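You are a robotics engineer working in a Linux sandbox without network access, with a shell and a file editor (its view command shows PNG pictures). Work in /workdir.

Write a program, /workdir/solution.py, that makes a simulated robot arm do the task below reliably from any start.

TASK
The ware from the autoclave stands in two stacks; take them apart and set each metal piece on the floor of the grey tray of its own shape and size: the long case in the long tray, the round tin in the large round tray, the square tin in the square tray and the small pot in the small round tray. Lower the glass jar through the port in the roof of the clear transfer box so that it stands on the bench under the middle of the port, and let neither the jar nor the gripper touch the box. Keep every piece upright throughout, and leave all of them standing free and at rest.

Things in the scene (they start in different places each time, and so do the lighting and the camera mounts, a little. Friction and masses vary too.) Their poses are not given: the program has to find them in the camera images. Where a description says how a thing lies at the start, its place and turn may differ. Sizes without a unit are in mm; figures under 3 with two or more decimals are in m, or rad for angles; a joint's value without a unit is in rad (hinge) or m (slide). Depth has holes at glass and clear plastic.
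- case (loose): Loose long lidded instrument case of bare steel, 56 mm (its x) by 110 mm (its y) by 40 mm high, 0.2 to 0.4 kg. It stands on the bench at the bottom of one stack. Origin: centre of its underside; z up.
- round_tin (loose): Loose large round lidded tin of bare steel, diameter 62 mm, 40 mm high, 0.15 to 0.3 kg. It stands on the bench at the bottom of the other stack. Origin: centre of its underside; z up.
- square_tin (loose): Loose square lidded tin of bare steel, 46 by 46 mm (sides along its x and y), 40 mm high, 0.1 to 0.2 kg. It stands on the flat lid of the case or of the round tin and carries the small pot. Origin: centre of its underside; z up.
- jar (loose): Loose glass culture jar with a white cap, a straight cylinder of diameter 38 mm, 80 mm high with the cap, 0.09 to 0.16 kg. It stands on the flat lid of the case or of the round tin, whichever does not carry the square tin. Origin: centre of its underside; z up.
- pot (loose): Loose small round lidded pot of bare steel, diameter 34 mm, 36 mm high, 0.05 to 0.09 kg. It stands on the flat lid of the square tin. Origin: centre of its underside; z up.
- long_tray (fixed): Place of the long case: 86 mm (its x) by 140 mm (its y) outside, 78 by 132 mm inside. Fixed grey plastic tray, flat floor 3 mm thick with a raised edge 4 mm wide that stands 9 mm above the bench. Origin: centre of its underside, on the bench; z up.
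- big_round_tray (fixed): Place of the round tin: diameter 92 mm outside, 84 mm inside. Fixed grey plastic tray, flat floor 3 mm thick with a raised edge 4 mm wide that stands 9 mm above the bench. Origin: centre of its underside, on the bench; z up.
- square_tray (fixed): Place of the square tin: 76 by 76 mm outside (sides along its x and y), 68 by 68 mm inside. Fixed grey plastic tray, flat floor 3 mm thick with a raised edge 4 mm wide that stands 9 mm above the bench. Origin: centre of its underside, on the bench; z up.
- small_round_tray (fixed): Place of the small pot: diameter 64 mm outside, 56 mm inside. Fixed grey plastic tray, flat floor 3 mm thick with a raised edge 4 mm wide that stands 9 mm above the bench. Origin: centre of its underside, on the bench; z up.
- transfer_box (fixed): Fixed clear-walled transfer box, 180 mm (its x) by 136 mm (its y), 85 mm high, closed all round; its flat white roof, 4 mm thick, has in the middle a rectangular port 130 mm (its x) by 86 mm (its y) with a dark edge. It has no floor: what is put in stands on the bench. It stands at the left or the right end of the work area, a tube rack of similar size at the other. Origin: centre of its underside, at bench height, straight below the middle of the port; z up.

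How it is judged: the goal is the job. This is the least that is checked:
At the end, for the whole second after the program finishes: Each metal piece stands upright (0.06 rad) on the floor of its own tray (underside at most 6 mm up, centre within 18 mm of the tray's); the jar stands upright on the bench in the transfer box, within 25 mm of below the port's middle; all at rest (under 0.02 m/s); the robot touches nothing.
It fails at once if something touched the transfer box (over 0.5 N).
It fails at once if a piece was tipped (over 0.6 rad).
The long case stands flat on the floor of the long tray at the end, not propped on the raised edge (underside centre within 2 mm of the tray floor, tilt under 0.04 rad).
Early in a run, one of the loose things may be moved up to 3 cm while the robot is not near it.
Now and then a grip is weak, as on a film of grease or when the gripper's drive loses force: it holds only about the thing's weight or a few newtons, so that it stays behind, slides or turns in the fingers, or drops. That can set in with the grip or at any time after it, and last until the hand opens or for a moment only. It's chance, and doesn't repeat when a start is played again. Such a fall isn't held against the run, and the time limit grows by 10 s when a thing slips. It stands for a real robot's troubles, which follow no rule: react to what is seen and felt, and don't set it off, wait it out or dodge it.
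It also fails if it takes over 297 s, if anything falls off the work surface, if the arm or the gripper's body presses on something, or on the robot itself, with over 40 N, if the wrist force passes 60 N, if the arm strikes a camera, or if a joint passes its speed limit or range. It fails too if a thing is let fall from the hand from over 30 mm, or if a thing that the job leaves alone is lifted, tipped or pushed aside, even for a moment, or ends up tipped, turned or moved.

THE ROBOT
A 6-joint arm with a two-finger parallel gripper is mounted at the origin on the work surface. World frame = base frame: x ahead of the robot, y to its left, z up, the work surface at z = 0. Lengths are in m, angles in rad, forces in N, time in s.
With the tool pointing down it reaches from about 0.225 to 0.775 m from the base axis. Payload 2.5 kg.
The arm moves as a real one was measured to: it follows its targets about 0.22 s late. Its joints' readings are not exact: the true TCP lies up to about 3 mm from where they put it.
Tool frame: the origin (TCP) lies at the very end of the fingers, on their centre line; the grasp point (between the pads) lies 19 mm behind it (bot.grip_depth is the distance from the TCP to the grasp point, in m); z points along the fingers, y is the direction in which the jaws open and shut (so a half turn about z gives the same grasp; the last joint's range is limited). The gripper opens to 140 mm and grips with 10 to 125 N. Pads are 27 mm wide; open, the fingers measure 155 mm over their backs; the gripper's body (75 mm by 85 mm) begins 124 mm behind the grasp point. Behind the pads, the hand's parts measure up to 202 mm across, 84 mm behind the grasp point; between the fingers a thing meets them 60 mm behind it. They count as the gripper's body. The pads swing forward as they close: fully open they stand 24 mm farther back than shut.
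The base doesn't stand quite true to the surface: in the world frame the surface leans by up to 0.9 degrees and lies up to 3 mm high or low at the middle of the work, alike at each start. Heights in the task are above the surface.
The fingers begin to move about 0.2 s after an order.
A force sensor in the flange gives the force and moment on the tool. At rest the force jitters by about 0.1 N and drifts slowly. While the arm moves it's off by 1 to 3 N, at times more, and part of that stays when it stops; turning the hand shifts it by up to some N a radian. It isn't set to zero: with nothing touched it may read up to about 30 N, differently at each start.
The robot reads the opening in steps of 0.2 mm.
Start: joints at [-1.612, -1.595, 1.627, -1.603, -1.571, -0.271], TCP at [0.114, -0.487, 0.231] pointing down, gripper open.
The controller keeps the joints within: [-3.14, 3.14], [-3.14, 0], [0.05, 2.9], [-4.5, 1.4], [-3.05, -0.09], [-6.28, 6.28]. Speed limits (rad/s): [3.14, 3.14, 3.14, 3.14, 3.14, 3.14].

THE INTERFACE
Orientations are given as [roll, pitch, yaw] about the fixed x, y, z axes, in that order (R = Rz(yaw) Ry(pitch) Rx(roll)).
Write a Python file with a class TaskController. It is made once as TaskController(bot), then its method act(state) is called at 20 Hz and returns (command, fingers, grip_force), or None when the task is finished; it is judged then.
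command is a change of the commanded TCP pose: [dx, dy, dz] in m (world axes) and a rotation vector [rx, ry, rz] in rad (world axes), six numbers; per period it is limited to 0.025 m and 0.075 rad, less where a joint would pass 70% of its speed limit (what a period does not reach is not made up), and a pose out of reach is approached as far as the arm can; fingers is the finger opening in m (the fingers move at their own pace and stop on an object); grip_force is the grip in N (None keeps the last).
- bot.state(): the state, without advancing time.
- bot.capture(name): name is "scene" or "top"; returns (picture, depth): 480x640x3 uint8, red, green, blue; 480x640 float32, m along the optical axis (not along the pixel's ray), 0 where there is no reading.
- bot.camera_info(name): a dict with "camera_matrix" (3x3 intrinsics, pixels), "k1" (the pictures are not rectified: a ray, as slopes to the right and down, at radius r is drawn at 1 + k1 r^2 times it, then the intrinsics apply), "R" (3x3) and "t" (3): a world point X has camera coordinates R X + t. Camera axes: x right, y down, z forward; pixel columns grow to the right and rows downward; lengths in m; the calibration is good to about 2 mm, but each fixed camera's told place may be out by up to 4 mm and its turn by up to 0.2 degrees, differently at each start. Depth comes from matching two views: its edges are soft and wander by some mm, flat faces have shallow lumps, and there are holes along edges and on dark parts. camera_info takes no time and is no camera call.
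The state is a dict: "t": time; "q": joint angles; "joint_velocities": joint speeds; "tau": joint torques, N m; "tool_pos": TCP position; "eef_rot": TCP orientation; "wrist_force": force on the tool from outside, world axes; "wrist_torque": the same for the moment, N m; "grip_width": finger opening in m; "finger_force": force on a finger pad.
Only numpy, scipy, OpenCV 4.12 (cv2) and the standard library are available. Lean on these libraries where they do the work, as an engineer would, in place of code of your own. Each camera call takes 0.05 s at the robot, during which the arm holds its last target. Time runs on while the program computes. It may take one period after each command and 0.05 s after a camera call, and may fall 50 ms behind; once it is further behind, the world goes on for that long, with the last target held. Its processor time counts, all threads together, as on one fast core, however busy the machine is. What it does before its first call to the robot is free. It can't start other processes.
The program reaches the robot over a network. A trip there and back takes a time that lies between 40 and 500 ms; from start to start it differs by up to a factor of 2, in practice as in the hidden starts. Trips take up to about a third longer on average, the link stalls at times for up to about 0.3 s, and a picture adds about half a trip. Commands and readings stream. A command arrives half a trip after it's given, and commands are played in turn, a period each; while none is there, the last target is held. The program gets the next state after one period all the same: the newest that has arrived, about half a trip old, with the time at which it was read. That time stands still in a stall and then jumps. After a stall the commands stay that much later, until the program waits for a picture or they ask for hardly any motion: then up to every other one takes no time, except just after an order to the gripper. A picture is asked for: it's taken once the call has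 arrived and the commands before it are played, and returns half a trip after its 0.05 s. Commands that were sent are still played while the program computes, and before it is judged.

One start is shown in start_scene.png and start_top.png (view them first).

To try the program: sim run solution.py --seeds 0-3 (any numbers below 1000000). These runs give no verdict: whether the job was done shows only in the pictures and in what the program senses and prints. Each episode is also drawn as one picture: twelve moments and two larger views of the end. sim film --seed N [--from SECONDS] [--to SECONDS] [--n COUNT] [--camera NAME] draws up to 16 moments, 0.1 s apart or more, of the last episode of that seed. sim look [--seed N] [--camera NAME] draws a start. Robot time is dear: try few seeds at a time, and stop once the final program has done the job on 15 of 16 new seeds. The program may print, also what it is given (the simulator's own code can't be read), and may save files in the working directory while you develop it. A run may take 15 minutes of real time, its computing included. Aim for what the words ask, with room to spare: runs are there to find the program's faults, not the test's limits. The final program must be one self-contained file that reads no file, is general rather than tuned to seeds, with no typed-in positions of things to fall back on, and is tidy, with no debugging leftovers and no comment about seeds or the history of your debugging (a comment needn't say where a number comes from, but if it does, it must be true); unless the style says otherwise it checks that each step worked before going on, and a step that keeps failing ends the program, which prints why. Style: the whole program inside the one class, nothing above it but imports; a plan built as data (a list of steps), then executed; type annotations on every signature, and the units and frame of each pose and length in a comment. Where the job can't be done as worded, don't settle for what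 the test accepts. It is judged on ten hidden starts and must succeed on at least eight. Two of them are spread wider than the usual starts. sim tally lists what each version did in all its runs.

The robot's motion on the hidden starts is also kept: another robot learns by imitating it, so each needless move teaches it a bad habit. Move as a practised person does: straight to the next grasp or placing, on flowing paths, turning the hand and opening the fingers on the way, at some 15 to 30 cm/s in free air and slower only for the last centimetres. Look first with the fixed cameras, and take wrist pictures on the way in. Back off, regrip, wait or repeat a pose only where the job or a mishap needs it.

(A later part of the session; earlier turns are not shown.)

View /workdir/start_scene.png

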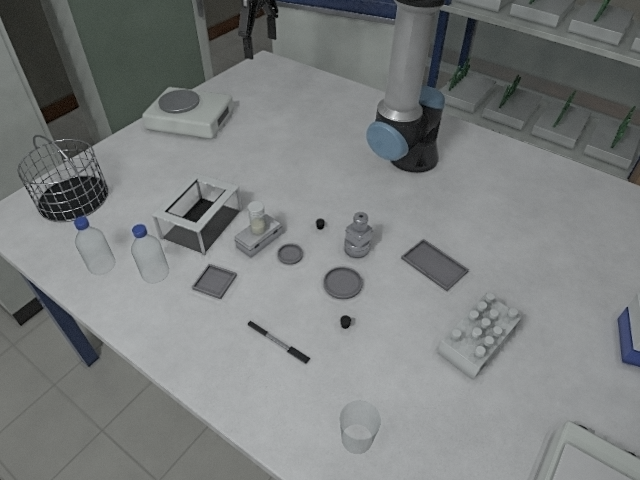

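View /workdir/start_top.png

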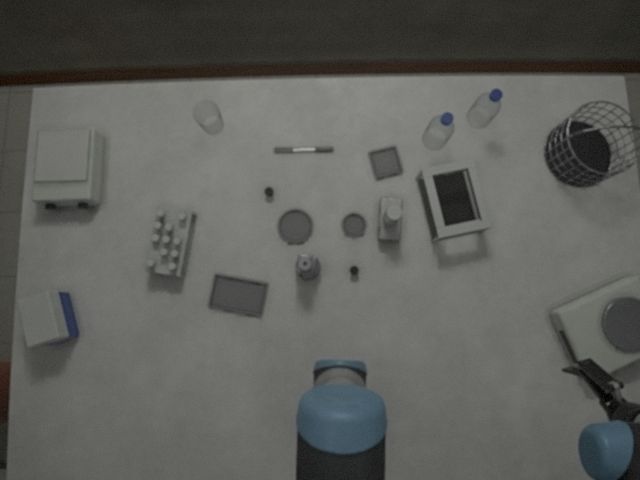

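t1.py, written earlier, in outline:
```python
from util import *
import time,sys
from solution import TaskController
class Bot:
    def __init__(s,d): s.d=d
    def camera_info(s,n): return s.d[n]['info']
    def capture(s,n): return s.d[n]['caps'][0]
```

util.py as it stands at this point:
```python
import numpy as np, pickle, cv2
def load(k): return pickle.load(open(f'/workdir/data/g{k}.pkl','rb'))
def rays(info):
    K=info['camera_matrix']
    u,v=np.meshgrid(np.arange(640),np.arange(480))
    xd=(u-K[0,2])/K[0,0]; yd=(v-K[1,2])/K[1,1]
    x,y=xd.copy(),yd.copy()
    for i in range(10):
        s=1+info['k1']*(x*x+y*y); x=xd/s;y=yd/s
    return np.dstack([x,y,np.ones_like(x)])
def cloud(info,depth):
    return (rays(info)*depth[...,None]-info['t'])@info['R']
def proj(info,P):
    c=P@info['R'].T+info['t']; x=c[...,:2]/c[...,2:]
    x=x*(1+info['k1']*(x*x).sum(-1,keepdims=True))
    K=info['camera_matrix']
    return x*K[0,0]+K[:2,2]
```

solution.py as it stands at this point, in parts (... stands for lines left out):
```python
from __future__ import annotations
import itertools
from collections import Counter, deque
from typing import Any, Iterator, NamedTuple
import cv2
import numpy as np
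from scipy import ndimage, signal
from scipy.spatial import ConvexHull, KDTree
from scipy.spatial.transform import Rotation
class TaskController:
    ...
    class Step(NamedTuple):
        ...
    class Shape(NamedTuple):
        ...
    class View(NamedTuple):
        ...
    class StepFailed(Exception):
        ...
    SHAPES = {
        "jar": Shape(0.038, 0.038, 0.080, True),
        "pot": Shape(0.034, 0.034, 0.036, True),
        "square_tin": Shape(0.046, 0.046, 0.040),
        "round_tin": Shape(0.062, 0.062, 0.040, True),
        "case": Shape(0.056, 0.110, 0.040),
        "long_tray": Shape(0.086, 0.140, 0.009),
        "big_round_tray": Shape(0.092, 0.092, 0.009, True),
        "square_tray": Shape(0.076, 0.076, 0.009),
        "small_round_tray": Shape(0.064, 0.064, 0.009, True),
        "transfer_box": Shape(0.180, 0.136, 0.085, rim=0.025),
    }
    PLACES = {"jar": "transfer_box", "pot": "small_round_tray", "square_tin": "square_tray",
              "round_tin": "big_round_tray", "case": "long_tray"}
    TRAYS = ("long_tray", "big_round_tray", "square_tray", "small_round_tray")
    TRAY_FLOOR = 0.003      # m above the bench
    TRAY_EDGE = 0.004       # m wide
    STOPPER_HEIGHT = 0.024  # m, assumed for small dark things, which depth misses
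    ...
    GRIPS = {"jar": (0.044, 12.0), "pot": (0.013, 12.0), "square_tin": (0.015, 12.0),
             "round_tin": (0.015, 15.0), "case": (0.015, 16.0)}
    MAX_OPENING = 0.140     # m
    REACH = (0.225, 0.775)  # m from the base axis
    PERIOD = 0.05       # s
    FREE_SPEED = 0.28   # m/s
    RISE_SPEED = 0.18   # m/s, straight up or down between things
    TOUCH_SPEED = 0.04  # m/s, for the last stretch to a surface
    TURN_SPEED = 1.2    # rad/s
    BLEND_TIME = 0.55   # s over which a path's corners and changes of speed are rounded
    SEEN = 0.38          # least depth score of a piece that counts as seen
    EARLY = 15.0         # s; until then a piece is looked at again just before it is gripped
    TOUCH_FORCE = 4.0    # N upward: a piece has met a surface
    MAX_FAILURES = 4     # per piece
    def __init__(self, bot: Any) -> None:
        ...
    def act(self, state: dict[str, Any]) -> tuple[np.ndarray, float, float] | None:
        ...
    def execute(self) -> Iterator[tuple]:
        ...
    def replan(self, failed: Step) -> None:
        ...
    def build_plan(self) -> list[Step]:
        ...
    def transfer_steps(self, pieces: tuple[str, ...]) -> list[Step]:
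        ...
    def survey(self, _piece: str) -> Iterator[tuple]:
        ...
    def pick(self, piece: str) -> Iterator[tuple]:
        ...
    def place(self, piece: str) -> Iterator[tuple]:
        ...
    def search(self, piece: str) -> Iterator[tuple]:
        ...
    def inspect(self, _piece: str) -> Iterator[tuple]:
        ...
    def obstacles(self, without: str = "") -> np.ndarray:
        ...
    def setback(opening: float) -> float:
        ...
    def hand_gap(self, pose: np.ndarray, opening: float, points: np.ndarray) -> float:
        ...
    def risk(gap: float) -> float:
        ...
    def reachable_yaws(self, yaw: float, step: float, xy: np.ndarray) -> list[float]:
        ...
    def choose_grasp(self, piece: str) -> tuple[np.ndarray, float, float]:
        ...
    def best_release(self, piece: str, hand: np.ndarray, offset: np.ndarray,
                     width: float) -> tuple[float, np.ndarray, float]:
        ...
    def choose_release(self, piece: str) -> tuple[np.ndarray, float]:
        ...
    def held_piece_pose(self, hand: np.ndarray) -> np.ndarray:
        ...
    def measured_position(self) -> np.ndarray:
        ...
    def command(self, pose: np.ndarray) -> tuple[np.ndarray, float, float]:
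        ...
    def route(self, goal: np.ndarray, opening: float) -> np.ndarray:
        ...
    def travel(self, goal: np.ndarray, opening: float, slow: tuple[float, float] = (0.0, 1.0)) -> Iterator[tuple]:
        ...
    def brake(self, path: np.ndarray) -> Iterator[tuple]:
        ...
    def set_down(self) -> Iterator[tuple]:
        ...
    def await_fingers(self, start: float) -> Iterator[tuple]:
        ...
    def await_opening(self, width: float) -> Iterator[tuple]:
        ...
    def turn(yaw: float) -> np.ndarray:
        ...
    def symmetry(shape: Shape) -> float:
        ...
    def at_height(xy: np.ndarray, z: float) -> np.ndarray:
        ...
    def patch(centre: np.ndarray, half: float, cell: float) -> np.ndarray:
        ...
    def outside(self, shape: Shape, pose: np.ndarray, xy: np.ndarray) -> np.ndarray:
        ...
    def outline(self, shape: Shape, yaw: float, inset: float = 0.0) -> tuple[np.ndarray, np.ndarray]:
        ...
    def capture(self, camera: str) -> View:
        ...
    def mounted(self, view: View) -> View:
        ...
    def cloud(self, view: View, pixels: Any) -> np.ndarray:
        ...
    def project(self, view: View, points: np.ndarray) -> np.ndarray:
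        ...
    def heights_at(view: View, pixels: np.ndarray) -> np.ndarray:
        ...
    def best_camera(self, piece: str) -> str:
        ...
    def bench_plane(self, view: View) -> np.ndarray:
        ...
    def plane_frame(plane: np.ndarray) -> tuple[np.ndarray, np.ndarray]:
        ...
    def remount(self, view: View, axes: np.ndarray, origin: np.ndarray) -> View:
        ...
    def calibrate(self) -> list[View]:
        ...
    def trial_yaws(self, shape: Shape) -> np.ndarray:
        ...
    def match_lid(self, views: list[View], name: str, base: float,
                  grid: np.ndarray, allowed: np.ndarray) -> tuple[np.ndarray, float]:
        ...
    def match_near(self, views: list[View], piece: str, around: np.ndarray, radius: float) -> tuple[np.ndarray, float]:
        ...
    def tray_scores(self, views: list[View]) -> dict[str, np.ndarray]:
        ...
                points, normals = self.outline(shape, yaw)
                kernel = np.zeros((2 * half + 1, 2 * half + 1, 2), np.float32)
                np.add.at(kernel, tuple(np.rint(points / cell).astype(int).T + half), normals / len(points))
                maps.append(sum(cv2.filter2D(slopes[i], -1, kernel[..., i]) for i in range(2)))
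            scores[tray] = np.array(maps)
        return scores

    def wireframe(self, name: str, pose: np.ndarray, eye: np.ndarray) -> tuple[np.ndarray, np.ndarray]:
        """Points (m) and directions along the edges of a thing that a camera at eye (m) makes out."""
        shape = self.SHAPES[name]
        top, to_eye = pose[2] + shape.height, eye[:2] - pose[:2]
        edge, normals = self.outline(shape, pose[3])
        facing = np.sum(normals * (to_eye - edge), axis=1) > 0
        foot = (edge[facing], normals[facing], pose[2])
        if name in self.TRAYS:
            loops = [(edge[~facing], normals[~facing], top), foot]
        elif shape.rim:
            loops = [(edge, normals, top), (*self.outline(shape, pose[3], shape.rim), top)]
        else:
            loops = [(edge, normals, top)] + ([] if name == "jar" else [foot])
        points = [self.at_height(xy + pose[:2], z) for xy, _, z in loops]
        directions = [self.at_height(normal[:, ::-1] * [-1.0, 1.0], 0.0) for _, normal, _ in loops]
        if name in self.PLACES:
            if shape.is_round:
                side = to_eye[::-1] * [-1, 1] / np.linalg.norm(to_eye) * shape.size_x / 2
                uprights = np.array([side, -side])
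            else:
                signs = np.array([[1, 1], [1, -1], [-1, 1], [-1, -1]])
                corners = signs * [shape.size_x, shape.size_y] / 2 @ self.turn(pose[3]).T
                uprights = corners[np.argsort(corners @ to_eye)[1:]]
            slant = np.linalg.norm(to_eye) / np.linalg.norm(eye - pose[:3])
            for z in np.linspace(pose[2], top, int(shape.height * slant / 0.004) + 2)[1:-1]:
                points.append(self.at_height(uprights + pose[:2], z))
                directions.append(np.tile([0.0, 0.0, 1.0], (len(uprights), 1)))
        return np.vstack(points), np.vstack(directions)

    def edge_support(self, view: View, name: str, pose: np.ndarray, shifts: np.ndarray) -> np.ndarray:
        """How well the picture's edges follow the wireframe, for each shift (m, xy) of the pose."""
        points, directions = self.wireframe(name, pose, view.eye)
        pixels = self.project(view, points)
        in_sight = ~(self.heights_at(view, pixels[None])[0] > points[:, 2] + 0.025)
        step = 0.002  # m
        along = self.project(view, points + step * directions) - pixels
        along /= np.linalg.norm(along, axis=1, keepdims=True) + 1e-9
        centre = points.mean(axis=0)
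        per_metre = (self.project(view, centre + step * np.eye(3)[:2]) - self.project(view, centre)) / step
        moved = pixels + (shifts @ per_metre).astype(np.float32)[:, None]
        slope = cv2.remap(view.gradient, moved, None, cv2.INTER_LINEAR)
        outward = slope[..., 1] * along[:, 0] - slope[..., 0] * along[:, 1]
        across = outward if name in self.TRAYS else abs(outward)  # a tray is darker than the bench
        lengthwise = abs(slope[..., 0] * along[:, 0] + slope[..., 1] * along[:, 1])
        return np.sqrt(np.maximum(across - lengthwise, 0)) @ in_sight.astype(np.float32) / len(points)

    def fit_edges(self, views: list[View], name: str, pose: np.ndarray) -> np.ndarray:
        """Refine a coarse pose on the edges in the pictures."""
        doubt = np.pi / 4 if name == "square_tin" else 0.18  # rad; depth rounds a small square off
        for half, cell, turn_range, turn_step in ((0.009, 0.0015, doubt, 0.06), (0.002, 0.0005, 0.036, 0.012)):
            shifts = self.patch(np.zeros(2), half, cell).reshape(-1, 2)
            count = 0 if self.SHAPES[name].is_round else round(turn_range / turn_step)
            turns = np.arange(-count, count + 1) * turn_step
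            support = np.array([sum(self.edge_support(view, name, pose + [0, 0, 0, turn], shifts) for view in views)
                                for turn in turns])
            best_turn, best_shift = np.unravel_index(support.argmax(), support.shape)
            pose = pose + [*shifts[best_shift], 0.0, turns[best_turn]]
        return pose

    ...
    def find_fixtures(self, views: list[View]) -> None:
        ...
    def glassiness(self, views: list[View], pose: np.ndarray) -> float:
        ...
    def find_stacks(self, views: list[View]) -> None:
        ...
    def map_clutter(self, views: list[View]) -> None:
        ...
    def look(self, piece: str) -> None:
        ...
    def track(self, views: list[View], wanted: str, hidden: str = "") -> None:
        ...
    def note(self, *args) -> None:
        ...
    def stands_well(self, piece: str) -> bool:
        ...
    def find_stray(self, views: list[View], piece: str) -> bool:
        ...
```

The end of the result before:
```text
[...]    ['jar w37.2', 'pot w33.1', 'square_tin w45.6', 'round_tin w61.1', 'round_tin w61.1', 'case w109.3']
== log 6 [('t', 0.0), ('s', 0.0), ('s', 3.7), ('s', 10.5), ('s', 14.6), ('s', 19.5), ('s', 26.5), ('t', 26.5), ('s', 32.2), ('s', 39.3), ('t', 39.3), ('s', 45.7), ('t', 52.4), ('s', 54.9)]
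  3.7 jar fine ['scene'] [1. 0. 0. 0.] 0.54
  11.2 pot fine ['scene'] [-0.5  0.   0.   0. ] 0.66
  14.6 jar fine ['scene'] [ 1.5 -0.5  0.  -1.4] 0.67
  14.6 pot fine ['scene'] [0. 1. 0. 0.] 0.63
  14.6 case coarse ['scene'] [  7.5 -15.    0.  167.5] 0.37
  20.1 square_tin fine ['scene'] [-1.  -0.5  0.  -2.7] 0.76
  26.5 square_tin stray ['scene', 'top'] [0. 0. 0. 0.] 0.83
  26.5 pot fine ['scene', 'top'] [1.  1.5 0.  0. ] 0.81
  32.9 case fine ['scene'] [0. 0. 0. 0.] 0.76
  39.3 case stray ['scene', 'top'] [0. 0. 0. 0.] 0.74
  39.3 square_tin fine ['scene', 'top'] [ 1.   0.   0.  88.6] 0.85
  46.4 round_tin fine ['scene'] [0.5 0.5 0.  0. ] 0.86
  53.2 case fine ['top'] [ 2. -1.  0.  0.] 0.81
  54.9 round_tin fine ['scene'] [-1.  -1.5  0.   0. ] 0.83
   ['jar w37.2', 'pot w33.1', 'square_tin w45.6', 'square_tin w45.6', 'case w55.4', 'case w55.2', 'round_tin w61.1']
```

```bash
cd /workdir; python3 show.py 6 20 47 >/dev/null; cp pics/p.png pics/p6.png; python3 show.py 5 30 47 > /dev/null; cat > fits.py <<'E'
import pickle,sys,numpy as np,cv2
from solution import TaskController
class Bot:
    def __init__(s,L): s.L=L; s.i=0
    def camera_info(s,n): return s.L['info'][n]
    def capture(s,n):
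        c=s.L['caps'][s.i]; s.i+=1; assert c['n']==n; return c['im'],c['d']
def boot(k):
    L=pickle.load(open(f'logs/{int(k):03d}.pkl','rb')); b=Bot(L); c=TaskController(b); c.act(L['steps'][0]['state'])
    views=list(c.evidence['jar'])
    for cap in L['caps'][2:]: views.append(c.capture(cap['n']))
    return L,c,views
def tile(c,v,im,name,poses,pad=35,sc=5):
    u=c.project(v,poses[0][:3]+[0,0,0.02]).astype(int); im=cv2.copyMakeBorder(im,199,199,199,199,0)
    a=cv2.resize(np.clip(im[u[1]+199-pad:u[1]+199+pad,u[0]+199-pad:u[0]+199+pad,::-1]*1.3,0,255).astype(np.uint8),None,fx=sc,fy=sc,interpolation=cv2.INTER_CUBIC)
    for pose,col in zip(poses,((0,0,255),(0,220,0),(255,0,0))):
        for q in (c.project(v,c.wireframe(name,pose,v.eye)[0])-u+pad+0.5)*sc-0.5: cv2.circle(a,tuple(np.rint(q).astype(int).tolist()),1,col,-1)
    return a
if __name__=='__main__':
    rows=[]
    for k,piece,ci,nt in eval(sys.argv[1]):
        L,c,V=boot(k); n=[n for n in L['notes'] if n[1]==piece and n[2]=='fine' and abs(n[0]-nt)<0.1][0]
        rows.append(np.hstack([tile(c,V[i],L['caps'][i]['im'],piece,[n[4],n[5]]) for i in (0,1,ci)]))
    cv2.imwrite('pics/a.png',np.vstack(rows))
E
python3 fits.py "[(2,'pot',2,4.6),(2,'square_tin',5,21.7),(4,'square_tin',5,23.7),(1,'case',7,37.6)]"
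```

View /workdir/pics/a.png

View /workdir/pics/p6.png

View /workdir/pics/p.png

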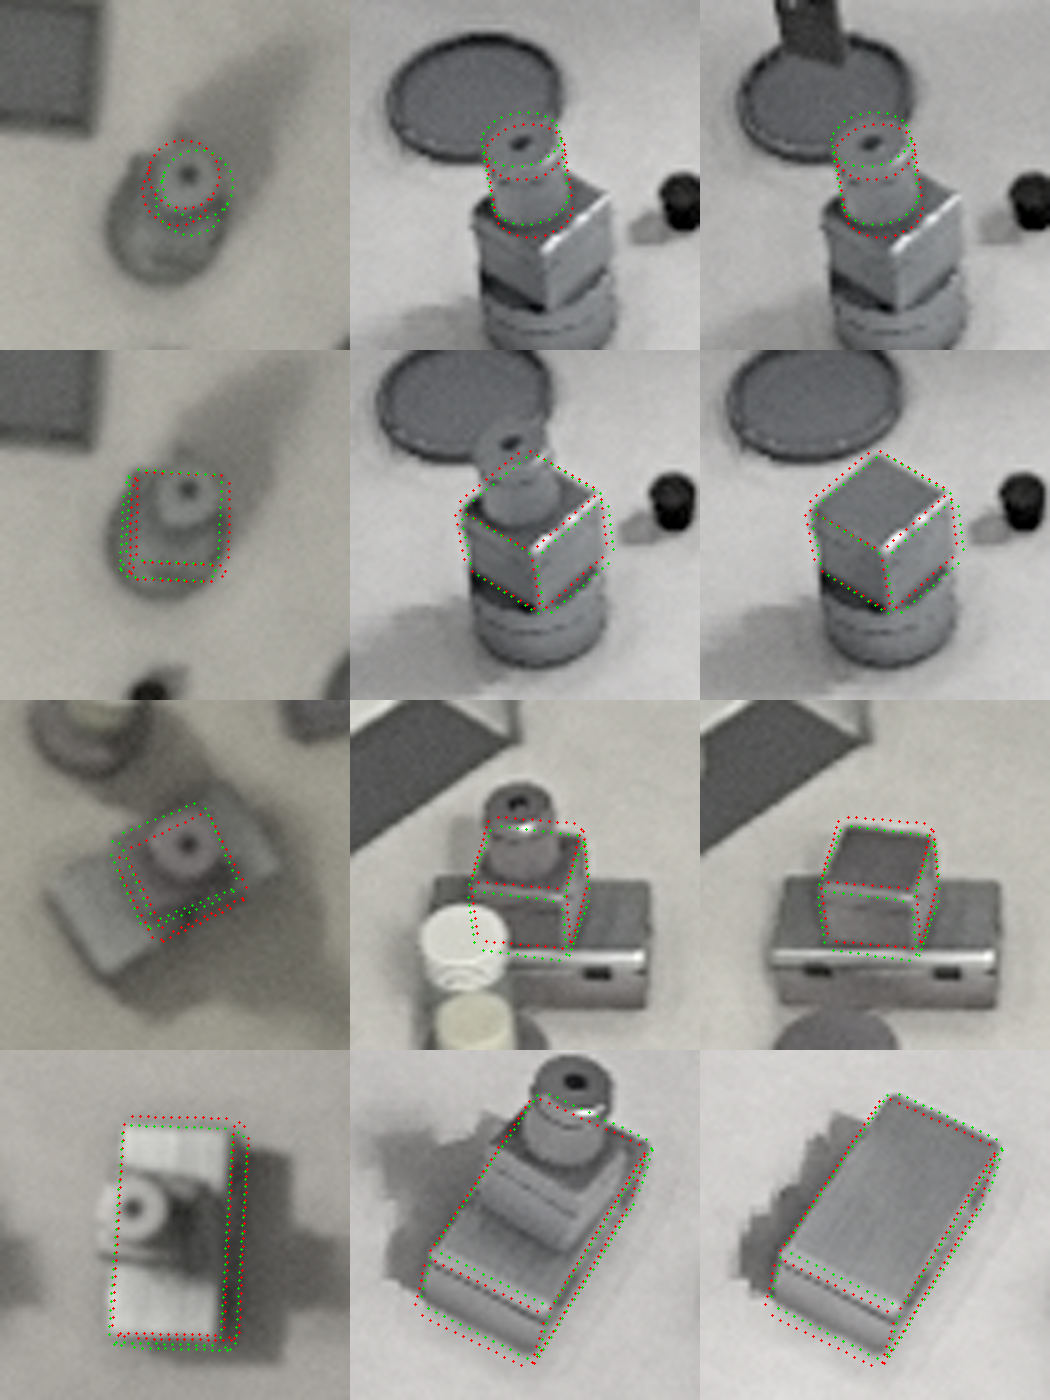

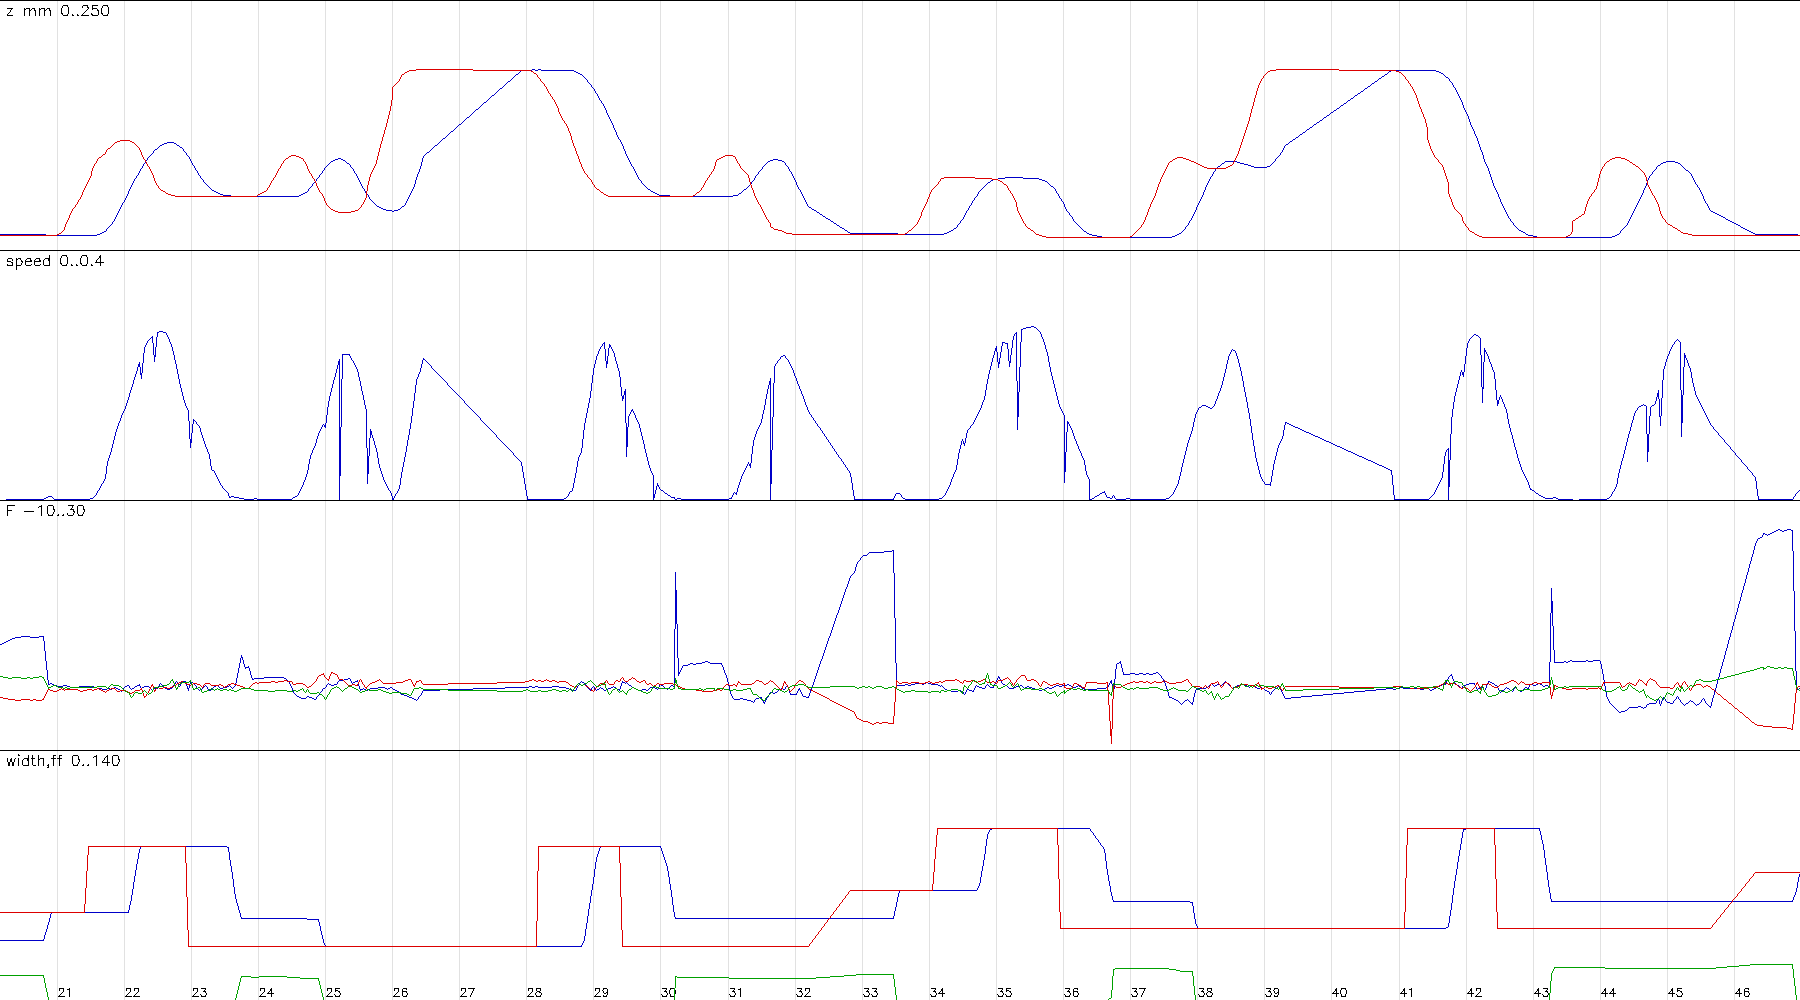

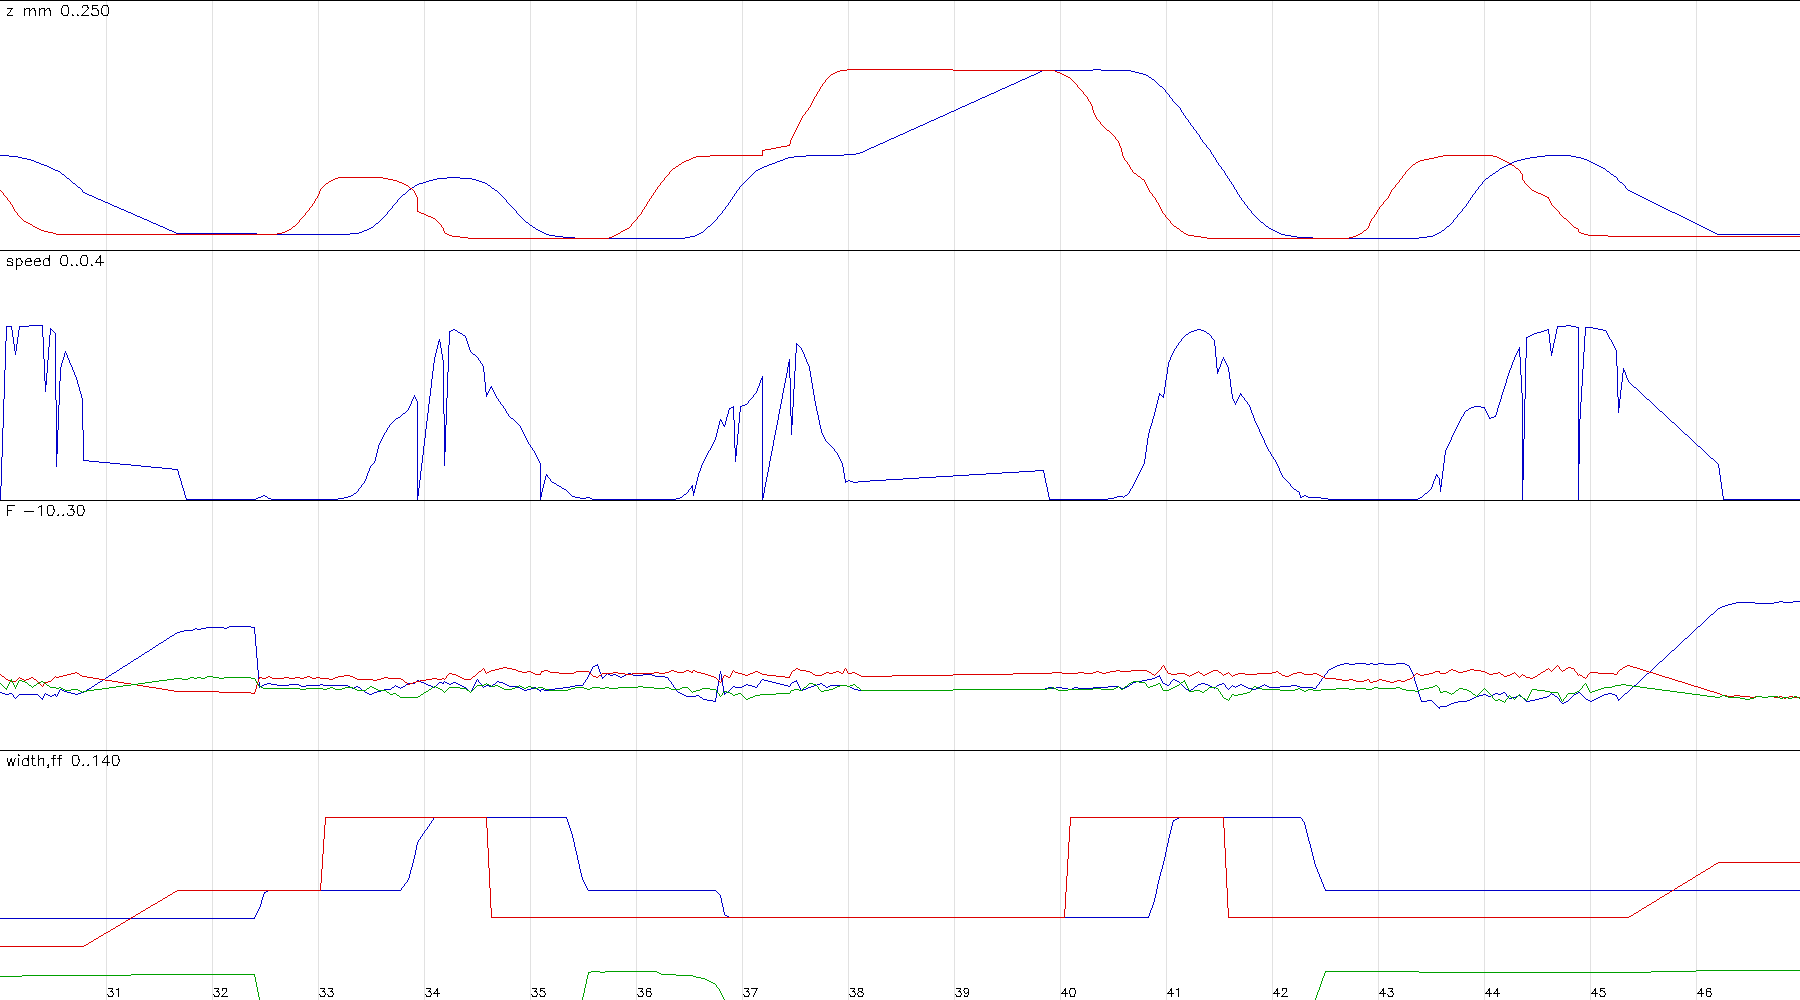

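```bash
cd /workdir; export OMP_NUM_THREADS=1 OPENBLAS_NUM_THREADS=1; cat > opt.py <<'E'
from fits import *
import t1,itertools
from util import load
cv2.setNumThreads(1)
np.set_printoptions(suppress=True,linewidth=200,precision=2)
data=[]
for k in range(7):
    L,c,V=boot(k)
    for t,p,kind,cams,o,n,s in L['notes']:
        if kind=='fine' and cams==['scene']:
            i=max(j for j,cap in enumerate(L['caps']) if cap['t']<=t+1e-6 and cap['n']=='scene')
            data.append((c,V[i],p,n))
for k in range(7,20):
    d=load(k); c=TaskController(t1.Bot(d)); c.act(d['state'])
    for p in ('jar','pot','case'): data.append((c,c.evidence[p][1],p,c.poses[p]))
def make(par):
  def wf(self,name,pose,eye):
    a,b,cc,d=par
    shape=self.SHAPES[name]; top,to_eye=pose[2]+shape.height,eye[:2]-pose[:2]
    e,nm=self.outline(shape,pose[3],a); fa=np.sum(nm*(to_eye-e),1)>0
    loops=[(e[~fa],nm[~fa],top)]
    e,nm=self.outline(shape,pose[3],b); fa=np.sum(nm*(to_eye-e),1)>0; loops.append((e[fa],nm[fa],top))
    e,nm=self.outline(shape,pose[3],cc); fa=np.sum(nm*(to_eye-e),1)>0; loops.append((e[fa],nm[fa],pose[2] if name!='jar' else top-0.012))
    points=[self.at_height(xy+pose[:2],z) for xy,_,z in loops]
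    dirs=[self.at_height(n[:,::-1]*[-1.,1.],0.) for _,n,_ in loops]
    if shape.is_round:
        side=to_eye[::-1]*[-1,1]/np.linalg.norm(to_eye)*(shape.size_x/2-d); up=np.array([side,-side])
    else:
        co=np.array([[1,1],[1,-1],[-1,1],[-1,-1]])*(np.array([shape.size_x,shape.size_y])/2-d)@self.turn(pose[3]).T; up=co[np.argsort(co@to_eye)[1:]]
    sl=np.linalg.norm(to_eye)/np.linalg.norm(eye-pose[:3])
    for z in np.linspace(pose[2],top,int(shape.height*sl/0.004)+2)[1:-1]:
        points.append(self.at_height(up+pose[:2],z)); dirs.append(np.tile([0,0,1.],(len(up),1)))
    return np.vstack(points),np.vstack(dirs)
  return wf
sh=TaskController.patch(np.zeros(2),0.006,0.00075).reshape(-1,2)
for name in TaskController.PLACES:
    D=[x for x in data if x[2]==name]; par=[0.001]*4
    def f(par):
        TaskController.wireframe=make(par)
        return np.mean([c.edge_support(v,p,n,sh).max() for c,v,p,n in D])
    for it in range(2):
        for i in range(4):
            vals=np.arange(-0.004,0.0071,0.001); r=[f(par[:i]+[x]+par[i+1:]) for x in vals]; par[i]=float(vals[np.argmax(r)])
            if it: print(name,len(D),'far near foot up'.split()[i],round(par[i]*1e3),np.array(r)*100)
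E
python3 opt.py
```

```text
jar 29 far 0 [25.72 26.71 27.53 28.04 28.19 27.81 27.19 26.25 25.6  25.24 25.14 25.4 ]
jar 29 near 1 [23.54 24.64 25.79 26.81 27.63 28.25 28.19 27.78 27.08 26.48 25.84 25.33]
jar 29 foot -1 [26.22 27.33 28.05 28.25 27.95 27.14 26.15 25.28 25.01 25.32 25.57 26.06]
jar 29 up 0 [22.01 23.43 25.49 27.28 28.25 28.08 26.86 25.2  23.6  22.37 21.29 20.43]
pot 30 far 2 [26.11 27.3  28.66 29.56 30.12 30.6  30.63 30.25 29.54 28.77 28.08 28.13]
pot 30 near 2 [26.66 27.68 28.36 29.14 30.17 30.63 30.83 30.3  29.58 28.76 27.95 28.05]
pot 30 foot 2 [28.97 28.3  27.97 28.67 29.9  30.61 30.83 30.59 29.85 29.18 28.61 28.27]
pot 30 up 0 [26.52 27.42 28.64 30.02 30.83 30.52 29.52 28.21 27.   26.12 25.45 25.11]
square_tin 11 far 1 [25.31 25.82 26.15 27.01 27.65 27.87 27.73 27.38 26.38 25.5  24.57 23.54]
square_tin 11 near 2 [25.15 25.53 26.1  26.75 27.31 27.68 27.87 27.85 27.66 27.2  26.64 25.93]
square_tin 11 foot 3 [26.52 26.15 25.75 25.95 26.45 27.4  27.87 27.97 27.55 27.   26.46 26.03]
square_tin 11 up 1 [24.79 24.91 25.46 26.38 27.39 27.97 27.3  25.93 25.03 24.76 24.56 24.34]
round_tin 10 far 1 [26.4  27.38 28.76 30.07 31.22 31.58 31.31 30.59 29.56 28.2  27.04 26.39]
round_tin 10 near 1 [28.55 29.09 30.16 31.1  31.51 31.58 31.39 31.   30.09 29.31 28.4  27.9 ]
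round_tin 10 foot 0 [28.44 29.43 30.26 31.1  31.58 31.45 30.63 29.63 28.71 28.47 28.54 28.6 ]
round_tin 10 up -1 [29.72 30.28 30.98 31.58 31.56 31.15 30.53 29.82 29.61 29.21 28.81 28.47]
case 24 far -1 [26.66 27.36 27.95 28.21 28.14 27.75 27.39 26.79 26.29 25.54 25.05 24.8 ]
case 24 near -1 [26.49 27.35 27.94 28.21 28.2  27.88 27.25 26.77 26.33 25.93 25.34 24.64]
case 24 foot 2 [25.   25.6  26.26 27.01 27.69 28.13 28.21 28.05 27.56 26.99 26.3  25.8 ]
case 24 up 1 [26.54 26.89 27.31 27.77 28.18 28.21 27.81 27.13 26.53 26.27 26.26 26.22]
```

```bash
cd /workdir; export OMP_NUM_THREADS=1 OPENBLAS_NUM_THREADS=1; python3 - <<'E'
s=open('solution.py').read()
a=s.index('    def wireframe('); b=s.index('    def edge_support(')
s=s[:a]+'''    def wireframe(self, name: str, pose: np.ndarray, eye: np.ndarray) -> tuple[np.ndarray, np.ndarray]:
        """Points (m) and directions along the edges of a thing that a camera at eye (m) makes out."""
        shape = self.SHAPES[name]
        top, to_eye = pose[2] + shape.height, eye[:2] - pose[:2]
        # Each loop: its inset (m), its height (m), and the half of it that shows: near 1, far -1, both 0.
        if name in self.TRAYS:
            loops = [(0.0, top, -1), (0.0, pose[2], 1)]
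        elif name == "transfer_box":
            loops = [(0.0, top, 0), (shape.rim, top, 0)]
        elif name == "jar":  # the cap; the glass shows only by its sides
            loops = [(0.0005, top, 0), (0.0, top - 0.012, 1)]
        else:  # lids are bevelled, and bodies are a little narrower than their lids
            loops = [(self.A, top, 0), (self.B, pose[2], 1)]
            if name == "pot":
                loops += [(shape.size_x / 2 - 0.004, top, 0)] * self.DOT  # the dark spot on its lid
        points, directions = [], []
        for inset, z, half in loops:
            edge, normals = self.outline(shape, pose[3], inset)
            shown = half * np.sum(normals * (to_eye - edge), axis=1) >= 0
            points.append(self.at_height(edge[shown] + pose[:2], z))
            directions.append(self.at_height(normals[shown, ::-1] * [-1.0, 1.0], 0.0))
        if name in self.PLACES:
            if shape.is_round:
                side = to_eye[::-1] * [-1, 1] / np.linalg.norm(to_eye) * shape.size_x / 2
                uprights = np.array([side, -side])
            else:
                signs = np.array([[1, 1], [1, -1], [-1, 1], [-1, -1]])
                corners = signs * (np.array([shape.size_x, shape.size_y]) / 2 - 0.001) @ self.turn(pose[3]).T
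                uprights = corners[np.argsort(corners @ to_eye)[1:]]
            slant = np.linalg.norm(to_eye) / np.linalg.norm(eye - pose[:3])
            for z in np.linspace(pose[2], top, int(shape.height * slant / 0.004) + 2)[1:-1]:
                points.append(self.at_height(uprights + pose[:2], z))
                directions.append(np.tile([0.0, 0.0, 1.0], (len(uprights), 1)))
        return np.vstack(points), np.vstack(directions)

    A, B, DOT, PRIOR, SOFT, POW = 0.001, 0.002, 3, 0.0, 0.0, 0.5

'''+s[b:]
s=s.replace('''            best_turn, best_shift = np.unravel_index(support.argmax(), support.shape)
            pose = pose + [*shifts[best_shift], 0.0, turns[best_turn]]
''','''            support *= 1 - self.PRIOR * np.sum((shifts + (pose - start)[:2]) ** 2, axis=1) / 0.01 ** 2
            weights = np.maximum(support - (1 - self.SOFT - 1e-6) * support.max(), 0) + 1e-12
            weights /= weights.sum()
            pose = pose + [*weights.sum(axis=0) @ shifts, 0.0, weights.sum(axis=1) @ turns]
''').replace('''        doubt = np.pi / 4''','''        start = pose
        doubt = np.pi / 4''').replace("np.sqrt(np.maximum(across - lengthwise, 0))","np.maximum(across - lengthwise, 0)**self.POW")
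open('solution.py','w').write(s)
E
cat > bench.py <<'E'
from fits import *
import t1,itertools
from util import load
from multiprocessing import Pool
cv2.setNumThreads(1)
np.set_printoptions(suppress=True,linewidth=200,precision=1)
P=[];Q=[]
for k in range(20):
    d=load(k); c=TaskController(t1.Bot(d)); c.act(d['state']); V=c.evidence['jar']
    for p in c.PLACES: P.append((c,p,[[v] for v in V],[c.match_near([v],p,c.poses[p][:3],0.04)[0] for v in V]))
for k in range(7):
    L,c,V=boot(k)
    for t,p,kind,cams,o,n,s in L['notes']:
        if kind=='fine' and np.linalg.norm((o-c.poses[p])[:2])<0.015:
            i=max(j for j,cap in enumerate(L['caps']) if cap['t']<=t+1e-6 and cap['n']==cams[0])
            Q.append((c,p,[V[:2],[V[i]]],[c.match_near(vs,p,o[:3],0.04)[0] for vs in (V[:2],[V[i]])]))
def run(par):
    T=TaskController; T.A,T.B,T.DOT,T.PRIOR,T.SOFT,T.POW=par; out=str(par)
    for D in (P,Q):
        out+='\n    '
        for name in T.PLACES:
            e=[]
            for c,p,vs,co in D:
                if p==name:
                    a,b=[c.fit_edges(v,p,x) for v,x in zip(vs,co)]; s=c.symmetry(c.SHAPES[p])
                    e.append([np.hypot(*(a-b)[:2])*1e3,57.3*((a[3]-b[3]+s/2)%s-s/2)])
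            e=np.array(e); out+=' %s %.1f/%.1f'%(name[:3],np.sqrt(np.mean(e[:,0]**2)),e[:,0].max())
            if not T.SHAPES[name].is_round: out+=' (%.1f/%.1f)'%(e[:,1].std(),abs(e[:,1]).max())
    return out
with Pool(4) as p:
    for o in p.map(run,eval(sys.argv[1])): print(o)
E
python3 bench.py "[(0,0,0,0,0,.5),(.001,.002,0,0,0,.5),(.001,.002,3,0,0,.5),(.001,.002,3,.1,0,.5),(.001,.002,3,.1,.06,.5),(.001,.002,3,.2,.12,.5),(.001,.001,3,.1,.06,.5),(.001,.002,3,.1,.06,.3),(.001,.002,3,.15,.09,.8),(.001,.002,6,.05,.12,.5),(.0005,.0015,3,.1,.2,.5),(.0015,.002,3,.1,.06,.5)]"
```

```text
(0, 0, 0, 0, 0, 0.5)
     jar 2.5/4.0 pot 4.3/10.6 squ 7.3/13.7 (14.3/35.2) rou 5.5/11.9 cas 4.3/7.2 (1.6/4.7)
     jar 1.3/2.1 pot 2.4/7.4 squ 3.3/6.4 (2.6/5.4) rou 1.8/2.5 cas 2.8/5.1 (1.3/2.6)
(0.001, 0.002, 0, 0, 0, 0.5)
     jar 2.5/4.0 pot 5.1/14.1 squ 7.7/13.1 (15.5/41.8) rou 6.9/14.2 cas 4.2/7.5 (1.4/3.5)
     jar 1.3/2.1 pot 3.3/6.7 squ 2.8/6.5 (3.3/5.8) rou 1.2/2.0 cas 1.9/3.6 (1.3/2.8)
(0.001, 0.002, 3, 0, 0, 0.5)
     jar 2.5/4.0 pot 3.4/5.9 squ 7.7/13.1 (15.5/41.8) rou 6.9/14.2 cas 4.2/7.5 (1.4/3.5)
     jar 1.3/2.1 pot 2.1/5.7 squ 2.8/6.5 (3.3/5.8) rou 1.2/2.0 cas 1.9/3.6 (1.3/2.8)
(0.001, 0.002, 3, 0.1, 0, 0.5)
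     jar 2.3/3.6 pot 3.3/5.9 squ 6.7/12.6 (14.1/41.1) rou 5.4/9.0 cas 4.0/7.0 (1.4/3.5)
     jar 1.0/1.8 pot 2.1/6.0 squ 2.7/6.5 (2.5/5.4) rou 1.4/2.5 cas 3.0/6.0 (1.0/2.0)
(0.001, 0.002, 3, 0.1, 0.06, 0.5)
     jar 2.2/4.0 pot 3.3/5.6 squ 6.4/11.9 (13.6/41.6) rou 5.1/7.5 cas 3.8/7.0 (1.4/2.6)
     jar 0.8/1.5 pot 2.2/5.9 squ 2.4/5.5 (2.1/3.8) rou 1.2/2.0 cas 2.5/4.6 (0.6/1.1)
(0.001, 0.002, 3, 0.2, 0.12, 0.5)
     jar 2.1/3.7 pot 3.2/5.6 squ 5.6/9.6 (11.2/40.3) rou 4.3/7.0 cas 3.5/6.2 (1.3/2.5)
     jar 0.8/1.5 pot 2.2/5.9 squ 2.1/4.8 (1.3/2.6) rou 1.1/1.8 cas 2.6/4.6 (0.5/0.8)
(0.001, 0.001, 3, 0.1, 0.06, 0.5)
     jar 2.2/4.0 pot 3.4/5.9 squ 6.4/12.4 (14.0/41.3) rou 4.1/7.6 cas 3.4/5.9 (1.0/2.2)
     jar 0.8/1.5 pot 2.4/6.0 squ 3.5/5.7 (1.8/3.1) rou 1.2/2.1 cas 2.4/4.6 (0.6/0.9)
(0.001, 0.002, 3, 0.1, 0.06, 0.3)
     jar 2.2/3.9 pot 3.4/5.8 squ 6.0/11.2 (11.2/40.6) rou 4.9/7.5 cas 3.5/6.1 (1.5/2.9)
     jar 0.9/1.6 pot 2.5/6.3 squ 2.8/6.2 (2.4/4.6) rou 1.5/2.5 cas 2.5/4.3 (0.8/1.2)
(0.001, 0.002, 3, 0.15, 0.09, 0.8)
     jar 2.2/3.8 pot 3.2/5.5 squ 6.0/12.1 (13.7/42.6) rou 4.6/7.4 cas 4.0/7.7 (1.3/2.9)
     jar 0.9/1.7 pot 1.9/5.6 squ 1.8/3.7 (1.1/2.0) rou 0.8/1.1 cas 2.6/4.7 (0.4/0.8)
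(0.001, 0.002, 6, 0.05, 0.12, 0.5)
     jar 2.3/4.0 pot 3.3/5.5 squ 6.8/12.2 (13.3/42.0) rou 5.7/10.8 cas 3.8/6.9 (1.3/2.6)
     jar 0.9/1.7 pot 2.2/5.7 squ 2.2/4.1 (1.3/2.9) rou 1.1/1.8 cas 1.5/2.4 (0.5/0.8)
(0.0005, 0.0015, 3, 0.1, 0.2, 0.5)
     jar 2.2/3.6 pot 3.3/5.7 squ 5.6/10.4 (10.5/32.6) rou 4.4/6.7 cas 3.3/6.1 (1.0/2.1)
     jar 1.0/1.8 pot 2.3/5.7 squ 1.9/2.9 (1.6/3.3) rou 1.3/1.8 cas 1.8/3.5 (0.5/0.9)
(0.0015, 0.002, 3, 0.1, 0.06, 0.5)
     jar 2.2/4.0 pot 3.3/5.6 squ 6.3/12.3 (12.9/40.6) rou 4.9/7.9 cas 3.9/6.8 (1.3/2.9)
     jar 0.8/1.5 pot 2.3/5.9 squ 2.4/5.4 (2.1/3.9) rou 1.0/1.5 cas 2.5/4.5 (0.9/1.9)
```

```bash
cd /workdir; export OMP_NUM_THREADS=1 OPENBLAS_NUM_THREADS=1; sed -i 's/= 0.001, 0.002, 3, 0.0, 0.0, 0.5/= 0.001, 0.0015, 3, 0.1, 0.15, 0.5/' solution.py; cat > t4.py <<'E'
from fits import *
import t1
from util import load
from collections import defaultdict
np.set_printoptions(suppress=True,linewidth=200,precision=1)
E=defaultdict(list)
for k in range(20):
    d=load(k); c=TaskController(t1.Bot(d)); c.act(d['state']); V=c.evidence['jar']
    for p in (*c.PLACES,'transfer_box'):
        a,b=[c.fit_edges([v],p,c.poses[p]) for v in V]; u=V[1].eye[:2]-a[:2]; u/=np.linalg.norm(u); e=(b-a)[:2]*1e3
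        E[p].append([e@u,e@[-u[1],u[0]]])
    print(k,[s.piece for s in c.plan][::2],end=' ')
    for n in ('jar','pot','square_tin'): c.poses.pop(n)
    pts=c.obstacles('case'); po=c.poses['case']; pts=pts[pts[:,2]>0.01]
    for r in (0.02,0.011):
        for l in (0,0.011):
            print('%.0f'%(1e3*c.hand_gap(np.array([*po[:2],0.015+l-c.setback(.056),po[3]+np.pi/2]),0.056+2*r,pts)),end=' ')
    loc=(pts[:,:2]-po[:2])@c.turn(po[3]); i=np.argmin(np.where(abs(loc[:,1])<0.03,abs(loc[:,0]),9)); print(loc[i]*1e3,pts[i,2].round(3))
for p in E: print(p,np.mean(E[p],0),np.std(E[p],0))
for k in range(1,7):
    L=pickle.load(open(f'logs/{k:03d}.pkl','rb')); S=L['steps']; print('log',k)
    for i in range(1,len(S)):
        if S[i-1]['held'] and S[i]['state']['t']-S[i-1]['state']['t']>0.5 and any(abs(c['t']-S[i-1]['state']['t'])<0.2 for c in L['caps']):
            j=i
            while S[j]['held']: j+=1
            f0=np.median([s['state']['wrist_force'][2] for s in S[i-12:i-2]])
            print('  ',S[i-1]['held'],'first F %.1f lag %.1f'%(S[i]['state']['wrist_force'][2]-f0,(S[i]['meas'][2]-S[i-1]['hand'][2])*1e3),'extra %.1f'%((S[i-1]['hand'][2]-S[j]['hand'][2])*1e3),'wait %.2f'%(S[j]['state']['t']-S[i]['state']['t']),'maxF %.1f'%(max(s['state']['wrist_force'][2] for s in S[i:j+20])-f0))
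E
python3 t4.py
```

```text
0 ['jar', 'pot', 'square_tin', 'case', 'round_tin', ''] 100 100 100 100 [-286.4  -29.8] 0.143
1 ['pot', 'jar', 'square_tin', 'round_tin', 'case', ''] 2 9 11 11 [57.7 -6.4] 0.024
2 ['pot', 'jar', 'square_tin', 'round_tin', 'case', ''] 15 19 15 15 [ 44.8 -28.2] 0.014
3 ['jar', 'pot', 'square_tin', 'round_tin', 'case', ''] 6 9 15 15 [-61.4   0.1] 0.024
4 ['jar', 'pot', 'square_tin', 'round_tin', 'case', ''] 5 16 3 12 [ 44.5 -16.2] 0.017
5 ['pot', 'jar', 'square_tin', 'case', 'round_tin', ''] 6 6 15 15 [ 61.8 -16.3] 0.04
6 ['pot', 'jar', 'square_tin', 'round_tin', 'case', ''] 16 16 16 16 [-33.9 -29.8] 0.024
7 ['jar', 'pot', 'square_tin', 'case', 'round_tin', ''] 60 60 60 60 [ 369.3 -160. ] 0.13
8 ['jar', 'pot', 'square_tin', 'case', 'round_tin', ''] 24 24 24 24 [-289.7  -26.2] 0.036
9 ['pot', 'jar', 'square_tin', 'case', 'round_tin', ''] 41 41 44 44 [ -70.9 -695.4] 0.087
10 ['jar', 'pot', 'square_tin', 'round_tin', 'case', ''] -2 9 1 5 [-47.2   6. ] 0.024
11 ['pot', 'jar', 'square_tin', 'round_tin', 'case', ''] -2 2 -6 2 [-28.7 -12.4] 0.024
12 ['jar', 'pot', 'square_tin', 'round_tin', 'case', ''] 103 107 104 107 [ 260.5 -248.7] 0.146
13 ['pot', 'jar', 'square_tin', 'round_tin', 'case', ''] 17 17 26 26 [-72.9  22.5] 0.024
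14 ['pot', 'jar', 'square_tin', 'case', 'round_tin', ''] 8 9 8 8 [31.3 27.5] 0.024
15 ['jar', 'pot', 'square_tin', 'round_tin', 'case', ''] 46 46 53 53 [-587.7   95.7] 0.022
16 ['pot', 'jar', 'square_tin', 'round_tin', 'case', ''] 58 58 67 67 [118.   29.9] 0.04
17 ['jar', 'pot', 'square_tin', 'round_tin', 'case', ''] 22 22 31 31 [-77.8 -16.1] 0.015
18 ['jar', 'pot', 'square_tin', 'round_tin', 'case', ''] 1 7 1 5 [46.  14.6] 0.022
19 ['pot', 'jar', 'square_tin', 'case', 'round_tin', ''] -8 3 -1 -0 [45.8 -5.2] 0.03
jar [0.  0.8] [1.6 1.4]
pot [-2.3 -0.1] [1.6 1.1]
square_tin [-2.1  0.2] [3.9 2.7]
round_tin [ 1.3 -2.8] [2.9 2.7]
case [ 1.  -0.3] [2.5 1.8]
transfer_box [-0.2  0.7] [1.9 1.4]
log 1
   pot first F 1.9 lag 0.4 extra 4.5 wait 1.75 maxF 2.3
   jar first F 2.1 lag 0.4 extra 4.5 wait 1.62 maxF 6.4
   square_tin first F 17.8 lag 1.0 extra 0.0 wait 0.00 maxF 18.5
   round_tin first F 9.3 lag 0.7 extra 0.0 wait 0.00 maxF 10.5
   case first F 38.2 lag 1.7 extra 0.0 wait 0.00 maxF 42.8
log 2
   pot first F 5.1 lag 0.5 extra 0.0 wait 0.00 maxF 6.2
   jar first F 24.5 lag 2.6 extra 0.0 wait 0.00 maxF 25.3
   square_tin first F 9.7 lag 0.8 extra 0.0 wait 0.00 maxF 10.2
   round_tin first F 24.3 lag 1.4 extra 0.0 wait 0.00 maxF 24.8
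   case first F 22.0 lag 0.9 extra 0.0 wait 0.00 maxF 22.7
log 3
   jar first F 11.4 lag 1.0 extra 0.0 wait 0.00 maxF 12.4
   pot first F 10.2 lag 0.7 extra 0.0 wait 0.00 maxF 12.2
   square_tin first F 8.3 lag 0.7 extra 0.0 wait 0.00 maxF 10.5
   round_tin first F 20.1 lag 1.6 extra 0.0 wait 0.00 maxF 20.9
   case first F 10.8 lag 0.5 extra 0.0 wait 0.00 maxF 14.1
log 4
   pot first F 2.0 lag 0.3 extra 4.5 wait 2.22 maxF 2.4
   jar first F 8.6 lag 0.6 extra 0.0 wait 0.00 maxF 9.8
   square_tin first F 20.4 lag 1.2 extra 0.0 wait 0.00 maxF 21.4
   case first F 10.9 lag 0.8 extra 0.0 wait 0.00 maxF 11.5
   round_tin first F 20.6 lag 1.7 extra 0.0 wait 0.00 maxF 21.1
log 5
   jar first F 7.0 lag 0.5 extra 0.0 wait 0.00 maxF 8.2
   pot first F 2.2 lag 0.2 extra 4.5 wait 1.95 maxF 2.5
   square_tin first F 9.9 lag 0.6 extra 0.0 wait 0.00 maxF 10.9
   round_tin first F 13.8 lag 1.4 extra 0.0 wait 0.00 maxF 15.0
   case first F 16.4 lag 0.7 extra 0.0 wait 0.00 maxF 18.0
log 6
   jar first F 32.8 lag 2.1 extra 0.0 wait 0.00 maxF 33.9
   pot first F 7.0 lag 0.7 extra 0.0 wait 0.00 maxF 8.4
   square_tin first F 18.6 lag 1.2 extra 0.0 wait 0.00 maxF 22.7
   case first F 25.3 lag 1.2 extra 0.0 wait 0.00 maxF 27.6
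   round_tin first F 21.1 lag 1.5 extra 0.0 wait 0.00 maxF 22.6
```

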